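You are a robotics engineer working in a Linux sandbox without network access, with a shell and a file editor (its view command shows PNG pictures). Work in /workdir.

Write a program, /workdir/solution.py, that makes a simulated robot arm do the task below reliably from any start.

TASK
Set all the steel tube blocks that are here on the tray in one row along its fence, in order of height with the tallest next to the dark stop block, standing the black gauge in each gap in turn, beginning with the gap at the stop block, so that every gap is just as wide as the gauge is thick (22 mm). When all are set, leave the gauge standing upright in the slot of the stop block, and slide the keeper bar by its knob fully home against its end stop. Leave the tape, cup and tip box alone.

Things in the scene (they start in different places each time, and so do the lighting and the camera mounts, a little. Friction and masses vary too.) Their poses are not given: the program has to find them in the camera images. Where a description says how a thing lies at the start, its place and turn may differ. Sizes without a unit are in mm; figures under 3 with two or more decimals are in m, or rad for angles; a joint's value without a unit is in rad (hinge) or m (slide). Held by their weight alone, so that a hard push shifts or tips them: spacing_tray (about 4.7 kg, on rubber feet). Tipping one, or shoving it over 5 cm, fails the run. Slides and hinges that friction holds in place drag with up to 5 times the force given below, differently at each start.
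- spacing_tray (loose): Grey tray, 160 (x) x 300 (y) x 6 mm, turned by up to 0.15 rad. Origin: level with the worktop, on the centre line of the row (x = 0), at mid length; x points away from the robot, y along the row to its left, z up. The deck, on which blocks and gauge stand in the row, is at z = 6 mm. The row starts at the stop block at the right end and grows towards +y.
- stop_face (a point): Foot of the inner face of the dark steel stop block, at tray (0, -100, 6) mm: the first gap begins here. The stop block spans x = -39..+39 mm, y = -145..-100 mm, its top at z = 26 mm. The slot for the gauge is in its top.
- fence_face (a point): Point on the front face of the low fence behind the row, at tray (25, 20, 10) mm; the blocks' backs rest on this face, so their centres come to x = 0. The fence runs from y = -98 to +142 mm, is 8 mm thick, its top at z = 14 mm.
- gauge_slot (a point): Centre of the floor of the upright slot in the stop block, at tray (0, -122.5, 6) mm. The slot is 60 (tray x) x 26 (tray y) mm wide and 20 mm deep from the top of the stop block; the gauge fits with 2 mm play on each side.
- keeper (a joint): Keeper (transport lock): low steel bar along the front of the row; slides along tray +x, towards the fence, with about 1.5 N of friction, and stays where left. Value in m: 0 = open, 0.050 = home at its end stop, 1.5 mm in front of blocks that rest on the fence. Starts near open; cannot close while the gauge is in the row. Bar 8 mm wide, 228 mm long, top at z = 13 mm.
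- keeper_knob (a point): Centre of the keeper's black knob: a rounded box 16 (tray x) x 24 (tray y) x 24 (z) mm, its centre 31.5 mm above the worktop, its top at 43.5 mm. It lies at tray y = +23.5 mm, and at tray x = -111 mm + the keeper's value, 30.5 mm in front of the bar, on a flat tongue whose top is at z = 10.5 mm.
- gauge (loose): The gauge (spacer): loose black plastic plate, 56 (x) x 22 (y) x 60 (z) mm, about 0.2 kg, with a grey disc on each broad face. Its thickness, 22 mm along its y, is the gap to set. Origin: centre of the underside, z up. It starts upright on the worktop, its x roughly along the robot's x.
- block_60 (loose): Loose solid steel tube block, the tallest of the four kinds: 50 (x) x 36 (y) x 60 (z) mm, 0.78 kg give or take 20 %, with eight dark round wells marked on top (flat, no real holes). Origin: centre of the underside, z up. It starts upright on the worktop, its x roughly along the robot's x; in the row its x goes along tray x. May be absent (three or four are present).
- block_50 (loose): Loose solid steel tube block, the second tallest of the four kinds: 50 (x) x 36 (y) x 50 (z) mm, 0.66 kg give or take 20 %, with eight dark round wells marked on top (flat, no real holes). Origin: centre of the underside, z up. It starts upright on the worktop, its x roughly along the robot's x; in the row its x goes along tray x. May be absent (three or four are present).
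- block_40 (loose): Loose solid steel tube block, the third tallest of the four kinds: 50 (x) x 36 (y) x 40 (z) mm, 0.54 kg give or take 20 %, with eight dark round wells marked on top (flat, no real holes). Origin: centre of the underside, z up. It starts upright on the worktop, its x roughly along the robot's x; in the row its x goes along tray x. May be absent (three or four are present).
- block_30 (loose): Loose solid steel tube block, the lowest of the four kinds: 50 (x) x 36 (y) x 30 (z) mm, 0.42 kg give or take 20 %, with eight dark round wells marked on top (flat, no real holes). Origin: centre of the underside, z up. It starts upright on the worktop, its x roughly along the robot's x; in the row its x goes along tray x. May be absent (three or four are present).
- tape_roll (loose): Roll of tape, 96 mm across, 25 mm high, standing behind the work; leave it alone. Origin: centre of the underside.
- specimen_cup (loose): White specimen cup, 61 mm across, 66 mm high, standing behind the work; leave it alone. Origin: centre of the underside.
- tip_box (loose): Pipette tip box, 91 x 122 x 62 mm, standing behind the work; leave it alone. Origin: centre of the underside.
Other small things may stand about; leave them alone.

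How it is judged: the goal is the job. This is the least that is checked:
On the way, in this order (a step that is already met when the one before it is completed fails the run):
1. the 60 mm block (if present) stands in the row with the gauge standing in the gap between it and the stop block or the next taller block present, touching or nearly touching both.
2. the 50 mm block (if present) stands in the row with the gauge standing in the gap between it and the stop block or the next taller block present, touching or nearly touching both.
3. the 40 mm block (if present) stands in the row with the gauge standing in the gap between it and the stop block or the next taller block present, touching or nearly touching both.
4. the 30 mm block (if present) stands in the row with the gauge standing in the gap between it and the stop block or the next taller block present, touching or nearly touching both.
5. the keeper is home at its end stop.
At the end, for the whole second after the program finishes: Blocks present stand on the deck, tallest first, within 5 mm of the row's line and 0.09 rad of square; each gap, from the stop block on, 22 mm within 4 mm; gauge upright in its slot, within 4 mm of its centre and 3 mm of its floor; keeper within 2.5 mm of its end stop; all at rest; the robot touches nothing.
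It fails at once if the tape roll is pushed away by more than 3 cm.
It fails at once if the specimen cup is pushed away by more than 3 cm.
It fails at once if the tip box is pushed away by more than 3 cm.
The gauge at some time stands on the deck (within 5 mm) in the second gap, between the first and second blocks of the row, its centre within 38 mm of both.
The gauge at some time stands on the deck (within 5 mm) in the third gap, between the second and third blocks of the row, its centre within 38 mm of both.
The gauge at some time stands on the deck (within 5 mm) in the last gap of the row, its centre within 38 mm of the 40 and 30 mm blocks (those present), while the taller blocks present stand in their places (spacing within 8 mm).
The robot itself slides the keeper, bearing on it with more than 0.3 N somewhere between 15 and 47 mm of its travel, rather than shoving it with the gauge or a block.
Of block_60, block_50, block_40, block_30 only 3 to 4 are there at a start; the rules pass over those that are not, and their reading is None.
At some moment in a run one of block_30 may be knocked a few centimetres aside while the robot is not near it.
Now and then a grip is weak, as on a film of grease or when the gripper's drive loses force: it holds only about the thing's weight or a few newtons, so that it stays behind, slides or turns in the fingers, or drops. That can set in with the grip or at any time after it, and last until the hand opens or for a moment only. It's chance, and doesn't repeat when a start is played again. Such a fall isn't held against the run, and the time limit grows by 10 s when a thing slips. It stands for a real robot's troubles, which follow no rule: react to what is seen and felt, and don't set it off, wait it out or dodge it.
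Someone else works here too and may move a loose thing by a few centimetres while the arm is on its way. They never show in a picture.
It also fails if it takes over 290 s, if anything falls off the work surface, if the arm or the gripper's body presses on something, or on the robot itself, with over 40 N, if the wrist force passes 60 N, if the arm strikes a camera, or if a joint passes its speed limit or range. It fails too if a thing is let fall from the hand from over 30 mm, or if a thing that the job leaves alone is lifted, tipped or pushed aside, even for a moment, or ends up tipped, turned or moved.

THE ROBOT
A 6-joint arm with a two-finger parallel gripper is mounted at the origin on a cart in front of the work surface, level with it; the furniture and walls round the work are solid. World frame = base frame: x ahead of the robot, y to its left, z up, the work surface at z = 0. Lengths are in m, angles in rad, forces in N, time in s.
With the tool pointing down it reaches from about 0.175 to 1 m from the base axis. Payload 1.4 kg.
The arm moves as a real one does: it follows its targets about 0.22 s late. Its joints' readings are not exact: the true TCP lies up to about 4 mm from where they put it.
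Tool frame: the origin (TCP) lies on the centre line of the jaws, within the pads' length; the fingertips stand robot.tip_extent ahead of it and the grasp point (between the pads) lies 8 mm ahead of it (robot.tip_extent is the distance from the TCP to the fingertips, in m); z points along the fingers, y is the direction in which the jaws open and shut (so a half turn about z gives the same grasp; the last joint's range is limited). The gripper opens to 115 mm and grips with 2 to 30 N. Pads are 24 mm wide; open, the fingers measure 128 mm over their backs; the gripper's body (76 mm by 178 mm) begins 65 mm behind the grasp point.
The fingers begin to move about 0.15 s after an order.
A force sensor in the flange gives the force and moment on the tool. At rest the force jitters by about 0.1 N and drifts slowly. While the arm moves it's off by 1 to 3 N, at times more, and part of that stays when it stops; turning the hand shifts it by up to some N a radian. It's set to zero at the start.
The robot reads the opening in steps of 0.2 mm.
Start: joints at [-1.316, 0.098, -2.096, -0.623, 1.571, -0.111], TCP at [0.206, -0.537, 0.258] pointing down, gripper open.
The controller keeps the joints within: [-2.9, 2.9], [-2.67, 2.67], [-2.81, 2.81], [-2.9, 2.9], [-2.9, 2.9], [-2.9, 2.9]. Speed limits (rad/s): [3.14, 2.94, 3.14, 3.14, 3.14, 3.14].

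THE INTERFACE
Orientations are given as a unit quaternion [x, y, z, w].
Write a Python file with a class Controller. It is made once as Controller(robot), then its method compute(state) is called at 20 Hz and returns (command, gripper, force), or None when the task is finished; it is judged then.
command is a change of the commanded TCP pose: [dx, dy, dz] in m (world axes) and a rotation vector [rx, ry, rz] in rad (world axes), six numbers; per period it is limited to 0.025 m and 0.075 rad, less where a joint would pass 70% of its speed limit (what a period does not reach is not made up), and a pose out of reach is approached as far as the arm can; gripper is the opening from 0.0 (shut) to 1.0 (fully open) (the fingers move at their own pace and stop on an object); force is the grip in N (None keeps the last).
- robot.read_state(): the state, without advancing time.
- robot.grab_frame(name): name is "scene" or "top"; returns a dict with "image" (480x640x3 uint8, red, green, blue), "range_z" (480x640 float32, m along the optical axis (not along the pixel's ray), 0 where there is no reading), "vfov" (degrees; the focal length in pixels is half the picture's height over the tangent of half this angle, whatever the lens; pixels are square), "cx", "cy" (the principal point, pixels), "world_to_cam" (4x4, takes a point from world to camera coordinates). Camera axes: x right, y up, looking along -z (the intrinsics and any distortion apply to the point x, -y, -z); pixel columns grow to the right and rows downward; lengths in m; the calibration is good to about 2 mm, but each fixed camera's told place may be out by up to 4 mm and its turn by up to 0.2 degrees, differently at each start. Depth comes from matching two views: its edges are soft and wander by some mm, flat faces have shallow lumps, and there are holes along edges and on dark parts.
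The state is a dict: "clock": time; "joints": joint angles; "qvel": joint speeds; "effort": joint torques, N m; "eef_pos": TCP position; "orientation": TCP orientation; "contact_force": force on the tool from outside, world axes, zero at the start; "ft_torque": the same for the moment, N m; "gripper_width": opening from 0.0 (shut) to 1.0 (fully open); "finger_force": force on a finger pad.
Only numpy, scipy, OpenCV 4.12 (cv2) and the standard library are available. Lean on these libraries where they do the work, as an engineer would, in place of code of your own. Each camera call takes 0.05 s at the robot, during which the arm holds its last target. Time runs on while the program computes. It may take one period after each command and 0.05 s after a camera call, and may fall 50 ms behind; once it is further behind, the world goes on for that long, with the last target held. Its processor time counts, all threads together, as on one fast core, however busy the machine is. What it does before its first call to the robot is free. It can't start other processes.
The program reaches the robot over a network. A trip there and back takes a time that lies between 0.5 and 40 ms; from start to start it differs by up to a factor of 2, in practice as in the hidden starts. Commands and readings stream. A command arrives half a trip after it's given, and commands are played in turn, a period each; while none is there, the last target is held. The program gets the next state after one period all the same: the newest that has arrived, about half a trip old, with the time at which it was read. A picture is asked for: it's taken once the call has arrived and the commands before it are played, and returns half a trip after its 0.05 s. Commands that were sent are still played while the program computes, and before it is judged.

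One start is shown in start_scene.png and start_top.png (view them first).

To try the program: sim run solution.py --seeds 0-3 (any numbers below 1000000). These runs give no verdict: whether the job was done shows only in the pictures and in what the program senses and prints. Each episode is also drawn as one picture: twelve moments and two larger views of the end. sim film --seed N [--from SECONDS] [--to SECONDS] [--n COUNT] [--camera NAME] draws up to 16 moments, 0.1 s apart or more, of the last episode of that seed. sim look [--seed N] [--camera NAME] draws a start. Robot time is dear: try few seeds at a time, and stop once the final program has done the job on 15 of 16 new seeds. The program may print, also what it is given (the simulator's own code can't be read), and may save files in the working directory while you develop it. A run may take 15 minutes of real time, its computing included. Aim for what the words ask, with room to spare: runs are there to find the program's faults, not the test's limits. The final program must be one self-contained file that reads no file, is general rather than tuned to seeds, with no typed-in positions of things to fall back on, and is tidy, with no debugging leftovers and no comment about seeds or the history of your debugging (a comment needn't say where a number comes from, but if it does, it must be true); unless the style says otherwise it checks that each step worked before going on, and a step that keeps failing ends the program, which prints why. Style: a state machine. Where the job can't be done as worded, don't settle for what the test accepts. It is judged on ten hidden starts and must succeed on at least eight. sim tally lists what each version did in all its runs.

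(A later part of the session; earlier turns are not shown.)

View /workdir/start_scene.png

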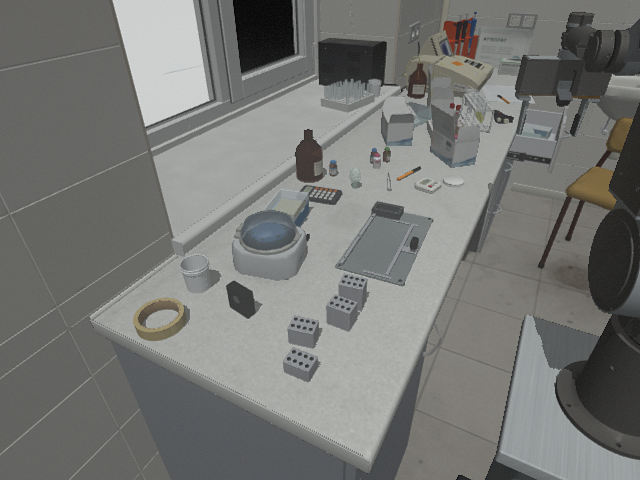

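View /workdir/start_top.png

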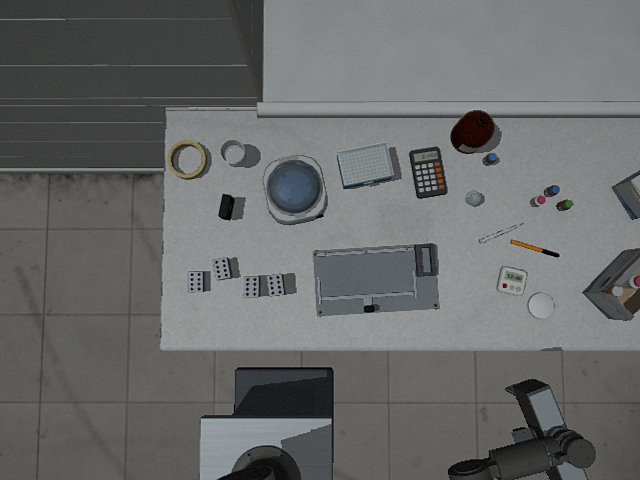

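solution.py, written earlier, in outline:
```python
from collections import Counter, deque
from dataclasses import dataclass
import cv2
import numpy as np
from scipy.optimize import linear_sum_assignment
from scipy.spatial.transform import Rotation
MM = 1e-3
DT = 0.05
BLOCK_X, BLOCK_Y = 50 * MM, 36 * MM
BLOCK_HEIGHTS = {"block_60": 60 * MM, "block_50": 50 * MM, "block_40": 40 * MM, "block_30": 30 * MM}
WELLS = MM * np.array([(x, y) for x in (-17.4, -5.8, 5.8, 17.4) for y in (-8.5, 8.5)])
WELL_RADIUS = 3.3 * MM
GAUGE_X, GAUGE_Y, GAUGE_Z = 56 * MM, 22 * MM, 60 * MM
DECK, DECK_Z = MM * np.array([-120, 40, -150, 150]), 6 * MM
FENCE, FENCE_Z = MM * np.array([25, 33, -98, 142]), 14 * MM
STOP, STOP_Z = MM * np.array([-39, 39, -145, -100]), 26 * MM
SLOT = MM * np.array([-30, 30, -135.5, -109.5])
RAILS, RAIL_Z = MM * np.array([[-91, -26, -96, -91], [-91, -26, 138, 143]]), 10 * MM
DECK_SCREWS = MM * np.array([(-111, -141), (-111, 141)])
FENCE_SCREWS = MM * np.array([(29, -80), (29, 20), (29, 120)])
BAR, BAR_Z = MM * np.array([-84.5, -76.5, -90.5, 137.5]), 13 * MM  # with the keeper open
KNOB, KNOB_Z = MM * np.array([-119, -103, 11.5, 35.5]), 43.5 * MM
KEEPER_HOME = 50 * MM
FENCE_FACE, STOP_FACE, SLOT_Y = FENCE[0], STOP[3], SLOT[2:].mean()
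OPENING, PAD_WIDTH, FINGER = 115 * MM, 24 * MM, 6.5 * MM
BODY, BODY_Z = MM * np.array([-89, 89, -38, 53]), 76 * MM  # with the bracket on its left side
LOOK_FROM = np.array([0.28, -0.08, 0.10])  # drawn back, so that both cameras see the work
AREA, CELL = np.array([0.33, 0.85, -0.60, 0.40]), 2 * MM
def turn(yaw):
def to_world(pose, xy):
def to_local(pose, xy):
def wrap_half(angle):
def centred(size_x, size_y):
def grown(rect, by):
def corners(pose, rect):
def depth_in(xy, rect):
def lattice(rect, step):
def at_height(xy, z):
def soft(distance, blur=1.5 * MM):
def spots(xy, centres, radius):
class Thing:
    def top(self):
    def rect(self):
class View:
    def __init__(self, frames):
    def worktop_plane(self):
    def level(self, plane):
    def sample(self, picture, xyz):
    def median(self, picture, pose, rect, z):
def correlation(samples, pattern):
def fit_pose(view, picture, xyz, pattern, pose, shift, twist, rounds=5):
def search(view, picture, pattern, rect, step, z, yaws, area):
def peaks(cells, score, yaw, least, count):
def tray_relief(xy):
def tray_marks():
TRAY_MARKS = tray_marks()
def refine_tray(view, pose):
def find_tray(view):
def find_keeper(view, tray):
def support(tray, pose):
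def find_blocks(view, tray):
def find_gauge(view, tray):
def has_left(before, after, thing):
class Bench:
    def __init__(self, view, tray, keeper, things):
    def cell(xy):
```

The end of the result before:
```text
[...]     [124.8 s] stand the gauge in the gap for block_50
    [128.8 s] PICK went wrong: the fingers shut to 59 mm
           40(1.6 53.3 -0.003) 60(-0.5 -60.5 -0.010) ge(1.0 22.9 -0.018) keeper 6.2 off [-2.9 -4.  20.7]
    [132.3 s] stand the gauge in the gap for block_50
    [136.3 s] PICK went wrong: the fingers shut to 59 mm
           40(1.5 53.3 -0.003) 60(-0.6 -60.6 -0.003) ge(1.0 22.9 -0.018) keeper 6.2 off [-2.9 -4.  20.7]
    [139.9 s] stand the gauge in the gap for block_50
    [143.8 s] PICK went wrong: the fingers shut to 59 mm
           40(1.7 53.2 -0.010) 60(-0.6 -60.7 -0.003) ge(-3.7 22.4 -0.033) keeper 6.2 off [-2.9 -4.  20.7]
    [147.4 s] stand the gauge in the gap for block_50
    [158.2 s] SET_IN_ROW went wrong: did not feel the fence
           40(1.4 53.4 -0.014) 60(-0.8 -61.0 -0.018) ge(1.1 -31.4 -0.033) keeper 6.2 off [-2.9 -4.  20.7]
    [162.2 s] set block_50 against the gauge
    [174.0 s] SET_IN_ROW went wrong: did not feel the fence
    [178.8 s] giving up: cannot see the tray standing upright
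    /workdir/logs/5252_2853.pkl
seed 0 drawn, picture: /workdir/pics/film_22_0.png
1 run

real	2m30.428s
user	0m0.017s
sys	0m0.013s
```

View /workdir/pics/film_22_0.png

```bash
cd /workdir; ls -la logs; cat > rec.py <<'E'
import pickle,sys,glob,io
import numpy as np
# salvage the state log from the truncated pickle
u=pickle._Unpickler(open(glob.glob('logs/*.pkl')[0],'rb'))
try:u.load()
except Exception as e:print(e)
L=[v for v in u.memo.values() if isinstance(v,list) and len(v)>1000][0]
F=[v for v in u.memo.values() if isinstance(v,tuple) and len(v)==3 and isinstance(v[1],str) and v[1] in('top','scene')]
print(len(L),len(F));pickle.dump(L,open('logs/a.log','wb'));pickle.dump(F,open('logs/a.fr','wb'))
E
python3 rec.py; cat > pl.py <<'E'
import pickle,sys,numpy as np
from solution import *
np.set_printoptions(precision=1,suppress=True,linewidth=200,floatmode='fixed')
L=pickle.load(open(sys.argv[1],'rb'));a,b=map(float,sys.argv[2:4]);k=int(sys.argv[4]) if len(sys.argv)>4 else 2
for c,s,p,t,tr in L[::k]:
    if a<=s['clock']<=b: print(c[:8],'%.2f'%s['clock'],np.r_[to_local(tr,p[:2]),p[2]]*1e3,np.r_[(t-p)[:2]@turn(tr[2]),(t-p)[2]]*1e3,np.r_[s['contact_force'][:2]@turn(tr[2]),s['contact_force'][2]],'w%.1f f%.1f'%(s['gripper_width']*115,s['finger_force']))
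E
python3 pl.py logs/a.log 49 56
```

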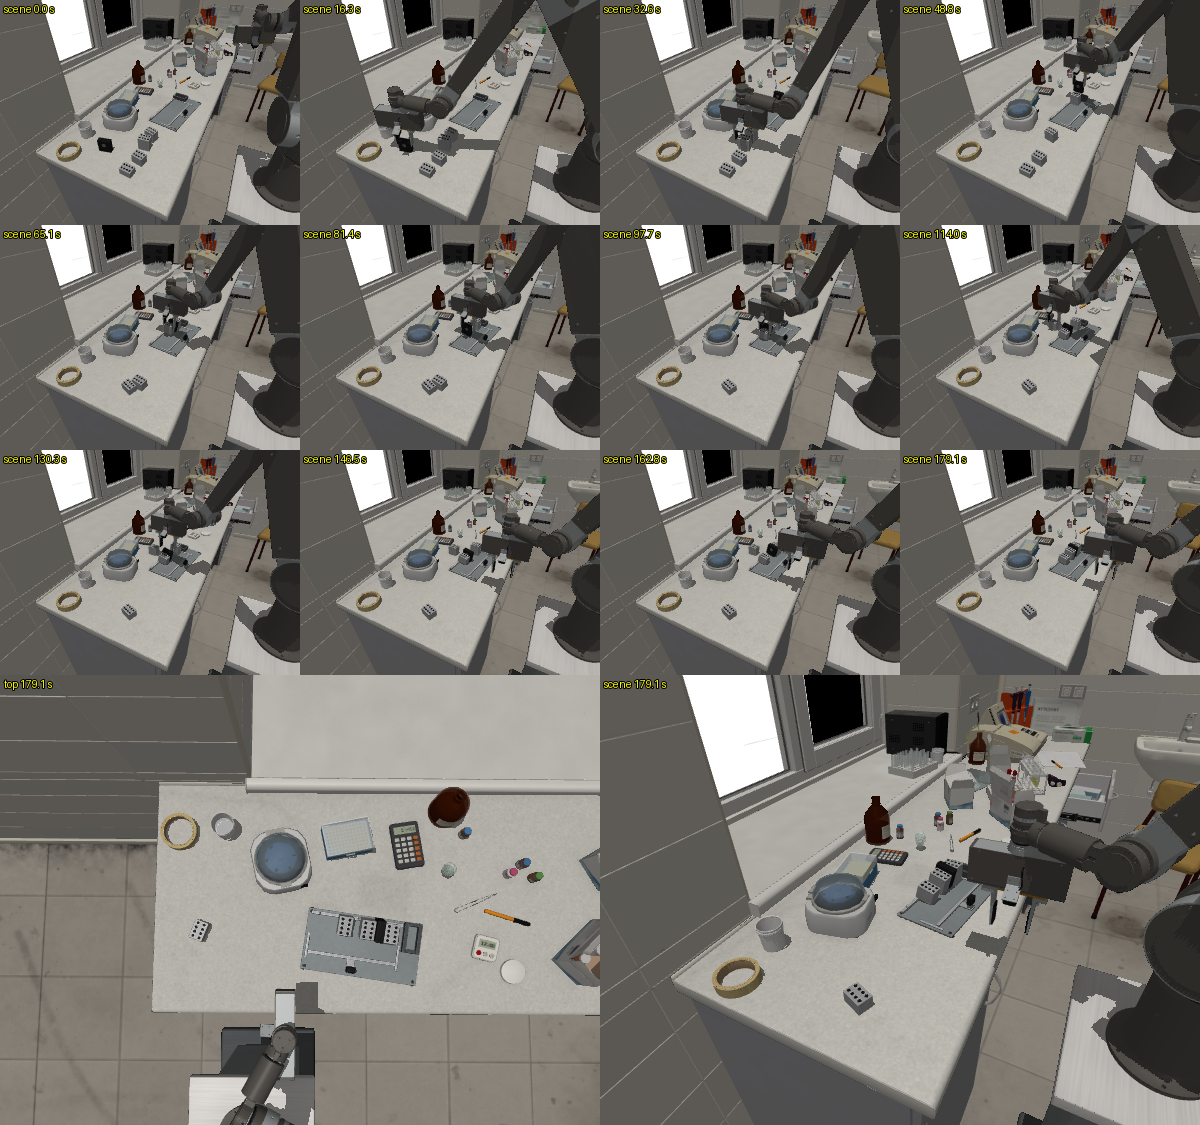

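```text
total 65544
drwxr-xr-x 2 agent agent     4096 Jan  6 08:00 .
drwxr-xr-x 5 agent agent     4096 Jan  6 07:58 ..
-rw-r--r-- 1 agent agent 67108864 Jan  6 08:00 5252_2853.pkl

3457 30
CARRY 49.01 [ -0.9 -86.6 114.6] [-2.1  0.6  0.4] [ 4.6 -1.2 -1.8] w55.9 f20.0
CARRY 49.11 [ -1.2 -86.4 114.3] [-2.0  6.9  0.7] [ 4.5 -1.7 -1.8] w55.9 f20.0
CARRY 49.21 [ -1.1 -86.0 114.5] [-2.5 21.9  0.5] [ 4.1 -1.1 -1.7] w55.9 f20.0
CARRY 49.31 [ -0.8 -82.4 114.9] [-3.1 36.1  0.1] [ 4.8 -1.2 -0.8] w55.9 f20.0
CARRY 49.41 [ -1.2 -72.2 115.1] [-3.2 41.2 -0.1] [ 4.6 -2.9 -2.2] w55.9 f20.0
CARRY 49.51 [ -1.9 -57.0 115.0] [-2.6 32.5  0.0] [ 3.8 -2.9 -1.8] w55.9 f20.0
CARRY 49.61 [ -2.4 -41.6 115.3] [-2.1 17.6 -0.3] [ 4.4  1.3 -0.2] w55.9 f20.0
CARRY 49.71 [ -2.5 -31.1 115.7] [-2.0  7.0 -0.7] [ 4.7 -1.2 -1.0] w55.9 f20.0
SET_IN_R 49.81 [ -2.3 -26.6 115.8] [-2.2  2.5 -1.5] [ 4.7 -1.6 -2.1] w55.9 f20.0
SET_IN_R 49.91 [ -2.2 -25.4 115.7] [-2.3  1.3 -7.7] [ 4.8 -1.6 -2.2] w55.9 f20.0
SET_IN_R 50.01 [ -2.1 -25.1 115.5] [ -2.4   1.1 -17.0] [ 4.6 -1.4 -1.7] w55.9 f20.0
SET_IN_R 50.11 [ -1.7 -25.2 113.2] [ -2.8   1.1 -24.1] [ 5.0 -1.0 -1.2] w55.9 f20.0
SET_IN_R 50.21 [ -2.0 -24.9 105.8] [ -2.5   0.8 -26.0] [ 3.9 -0.7 -1.1] w55.9 f20.0
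SET_IN_R 50.31 [ -2.6 -24.4  95.6] [ -1.9   0.3 -24.6] [ 4.7 -1.9 -2.7] w55.9 f20.0
SET_IN_R 50.41 [ -2.9 -24.2  85.7] [ -1.6   0.1 -17.7] [ 4.9 -1.4 -2.2] w55.9 f20.0
SET_IN_R 50.51 [ -2.9 -24.0  76.9] [ -1.6  -0.0 -10.9] [ 3.8 -0.9 -3.3] w55.9 f20.0
SET_IN_R 50.61 [ -3.1 -23.9  70.7] [-1.4 -0.2 -6.7] [ 3.7 -0.4 -1.8] w55.9 f20.0
SET_IN_R 50.71 [ -2.8 -24.0  68.1] [-1.7 -0.1 -6.1] [ 4.3 -1.1 -1.6] w55.9 f20.0
SET_IN_R 50.81 [ -2.4 -24.2  66.6] [-2.1  0.1 -6.6] [ 3.8 -0.8 -1.7] w55.9 f20.0
SET_IN_R 50.91 [ -2.3 -24.2  64.7] [-2.2  0.2 -6.7] [ 3.7 -1.3 -1.6] w55.9 f20.0
SET_IN_R 51.01 [ -2.3 -24.2  62.5] [-2.2  0.2 -6.5] [ 4.6 -0.9 -1.8] w55.9 f20.0
SET_IN_R 51.11 [ -2.4 -24.2  60.2] [-2.1  0.1 -6.2] [ 3.9 -1.7 -2.4] w55.9 f20.0
SET_IN_R 51.21 [ -2.5 -24.1  58.0] [-2.0  0.1 -6.0] [ 4.7 -1.3 -1.6] w55.9 f20.0
SET_IN_R 51.31 [ -2.5 -24.1  55.9] [-2.0  0.1 -5.9] [ 4.5 -1.2 -1.4] w55.9 f20.0
SET_IN_R 51.41 [ -2.3 -24.2  54.1] [-2.2  0.1  1.5] [ 2.7 -0.4  4.4] w55.9 f20.0
SET_IN_R 51.51 [ -1.1 -24.9  54.0] [-3.4  0.8  1.7] [ 1.3  0.4 12.9] w55.9 f20.0
SET_IN_R 51.61 [ -1.2 -24.8  54.2] [-3.3  0.7  1.4] [ 5.7 -1.2  3.5] w55.9 f20.0
SET_IN_R 51.71 [ -2.2 -24.2  54.4] [-2.3  0.2  1.2] [ 4.5 -1.6 -1.2] w55.9 f20.0
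SET_IN_R 51.81 [ -2.9 -23.8  54.6] [-1.6 -0.2  1.0] [ 4.9 -1.4 -2.1] w55.9 f20.0
SET_IN_R 51.91 [ -3.0 -23.8  55.0] [-1.5 -0.3  0.7] [ 4.2 -1.3 -2.3] w55.9 f20.0
SET_IN_R 52.01 [ -3.0 -23.8  55.3] [-1.5 -1.0  0.4] [ 4.5 -1.7 -2.2] w55.9 f20.0
SET_IN_R 52.11 [ -3.0 -23.8  55.5] [-1.5 -1.8  0.2] [ 4.1 -1.4 -2.6] w55.9 f20.0
SET_IN_R 52.21 [ -3.0 -23.8  55.5] [-1.5 -2.4  0.2] [ 4.1 -1.5 -2.8] w55.9 f20.0
SET_IN_R 52.31 [ -2.7 -24.2  55.7] [-1.8 -2.3 -0.1] [ 4.3 -1.7 -2.8] w55.9 f20.0
SET_IN_R 52.41 [ -2.4 -25.2  56.1] [-2.1 -1.6 -0.5] [ 4.0 -1.7 -1.9] w55.9 f20.0
SET_IN_R 52.51 [ -2.4 -25.9  56.4] [-2.1 -1.2 -0.7] [ 4.4 -1.7 -2.1] w55.9 f20.0
SET_IN_R 52.61 [ -2.4 -26.4  56.4] [-2.1 -0.9 -0.8] [ 4.6 -1.3 -2.2] w55.9 f20.0
SET_IN_R 52.71 [ -2.4 -26.9  56.6] [-2.1 -0.8 -0.9] [ 4.8 -1.1 -2.5] w55.9 f20.0
SET_IN_R 52.81 [ -2.4 -27.3  56.6] [-2.1 -0.7 -1.0] [ 4.7 -1.1 -2.4] w55.9 f20.0
SET_IN_R 52.91 [ -2.4 -27.6  56.5] [-2.1 -0.7 -0.8] [ 4.7 -1.4 -2.2] w55.9 f20.0
SET_IN_R 53.01 [ -2.5 -27.8  56.2] [-2.0 -0.7 -0.6] [ 4.4 -0.8 -2.2] w55.9 f20.0
SET_IN_R 53.11 [ -2.6 -28.0  56.0] [-1.9  0.0 -0.4] [ 4.2  0.4 -1.5] w55.9 f20.0
SET_IN_R 53.21 [ -2.6 -28.1  55.9] [-1.4  0.1 -0.3] [ 4.7  0.7 -1.2] w55.9 f20.0
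SET_IN_R 53.31 [ -2.6 -28.1  55.9] [-0.9  0.1 -0.3] [ 4.4  0.8 -1.4] w55.9 f20.0
SET_IN_R 53.41 [ -2.5 -28.2  55.9] [-0.5  0.2 -0.3] [ 4.0  0.8 -1.6] w55.9 f20.0
SET_IN_R 53.51 [ -2.2 -28.3  55.9] [-0.3  0.4 -0.2] [ 4.1  0.8 -1.8] w55.9 f20.0
SET_IN_R 53.61 [ -1.7 -28.6  55.9] [-0.3  0.6 -0.3] [ 3.8  0.7 -2.2] w55.9 f20.0
SET_IN_R 53.71 [ -1.2 -28.5  56.0] [-0.3  0.6 -0.3] [ 3.7 -0.0 -2.6] w55.9 f20.0
SET_IN_R 53.81 [ -0.5 -28.5  56.1] [-0.5  0.5 -0.5] [ 3.7 -0.5 -2.4] w55.9 f20.0
SET_IN_R 53.91 [  0.1 -28.5  56.2] [-0.6  0.5 -0.6] [ 4.3 -1.0 -1.9] w55.9 f20.0
SET_IN_R 54.01 [  0.7 -28.4  56.2] [-0.7  0.5 -0.6] [ 4.1 -1.3 -2.1] w55.9 f20.0
SET_IN_R 54.11 [  1.1 -28.3  56.2] [-0.6  0.3 -0.5] [ 4.5 -1.3 -1.7] w55.9 f20.0
SET_IN_R 54.21 [  1.6 -28.2  56.1] [-0.6  0.2 -0.5] [ 4.0 -1.4 -1.6] w55.9 f20.0
SET_IN_R 54.31 [  2.0 -28.2  56.1] [-0.5  0.2 -0.4] [ 4.1 -1.1 -1.3] w55.9 f20.0
SET_IN_R 54.41 [  2.5 -28.1  56.1] [-1.0  0.1 -0.4] [ 4.1 -0.8 -1.5] w55.9 f20.0
SET_IN_R 54.51 [  3.0 -28.1  56.1] [-1.5  0.1 -0.4] [ 4.3 -0.9 -1.7] w55.9 f20.0
SET_IN_R 54.61 [  3.3 -28.1  56.0] [-1.8  0.1 -0.4] [ 4.1 -0.9 -1.9] w55.9 f20.0
RECOVER 54.71 [  3.3 -28.0  56.0] [-1.8  0.0 -0.4] [ 3.9 -0.8 -2.1] w55.9 f20.0
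RECOVER 54.81 [  3.4 -28.0  56.0] [-1.9  0.0 -0.4] [ 4.1 -1.0 -1.8] w55.9 f20.0
RECOVER 54.91 [  3.4 -28.0  56.0] [-1.9  0.0 -0.4] [ 4.1 -0.8 -2.3] w55.9 f20.0
RECOVER 55.01 [  3.4 -28.0  56.1] [-1.9  0.1 -1.9] [ 3.9 -1.0 -2.0] w55.9 f20.0
RECOVER 55.11 [  3.4 -28.0  56.0] [-1.9  0.0 -3.3] [ 4.1 -1.3 -1.8] w55.9 f20.0
RECOVER 55.21 [  3.3 -27.9  55.1] [-1.8 -0.0 -4.0] [ 4.4 -0.9 -2.3] w55.9 f20.0
RECOVER 55.31 [  3.8 -28.2  54.4] [-2.3  0.2  0.0] [ 3.1 -0.6  4.1] w55.9 f20.0
RECOVER 55.41 [  4.8 -28.6  54.2] [-3.3  0.6  0.2] [2.0 1.0 9.8] w55.9 f20.0
RECOVER 55.51 [  5.0 -28.6  54.3] [-3.5  0.6  0.1] [ 4.5 -0.4  4.9] w55.9 f20.0
RECOVER 55.61 [  4.7 -28.5  54.4] [-3.2  0.5  0.0] [ 5.2 -1.4  1.6] w55.9 f20.0
RECOVER 55.71 [  4.1 -28.2  54.3] [-2.6  0.2  0.1] [ 4.0 -1.9 -0.5] w57.6 f0.2
RECOVER 55.81 [  3.3 -27.8  53.9] [-1.8 -0.2  0.5] [ 3.8 -1.3 -0.9] w67.7 f0.2
RECOVER 55.91 [  3.2 -27.8  54.1] [-1.7 -0.2  0.3] [ 4.4 -1.2 -0.2] w69.6 f0.0
```

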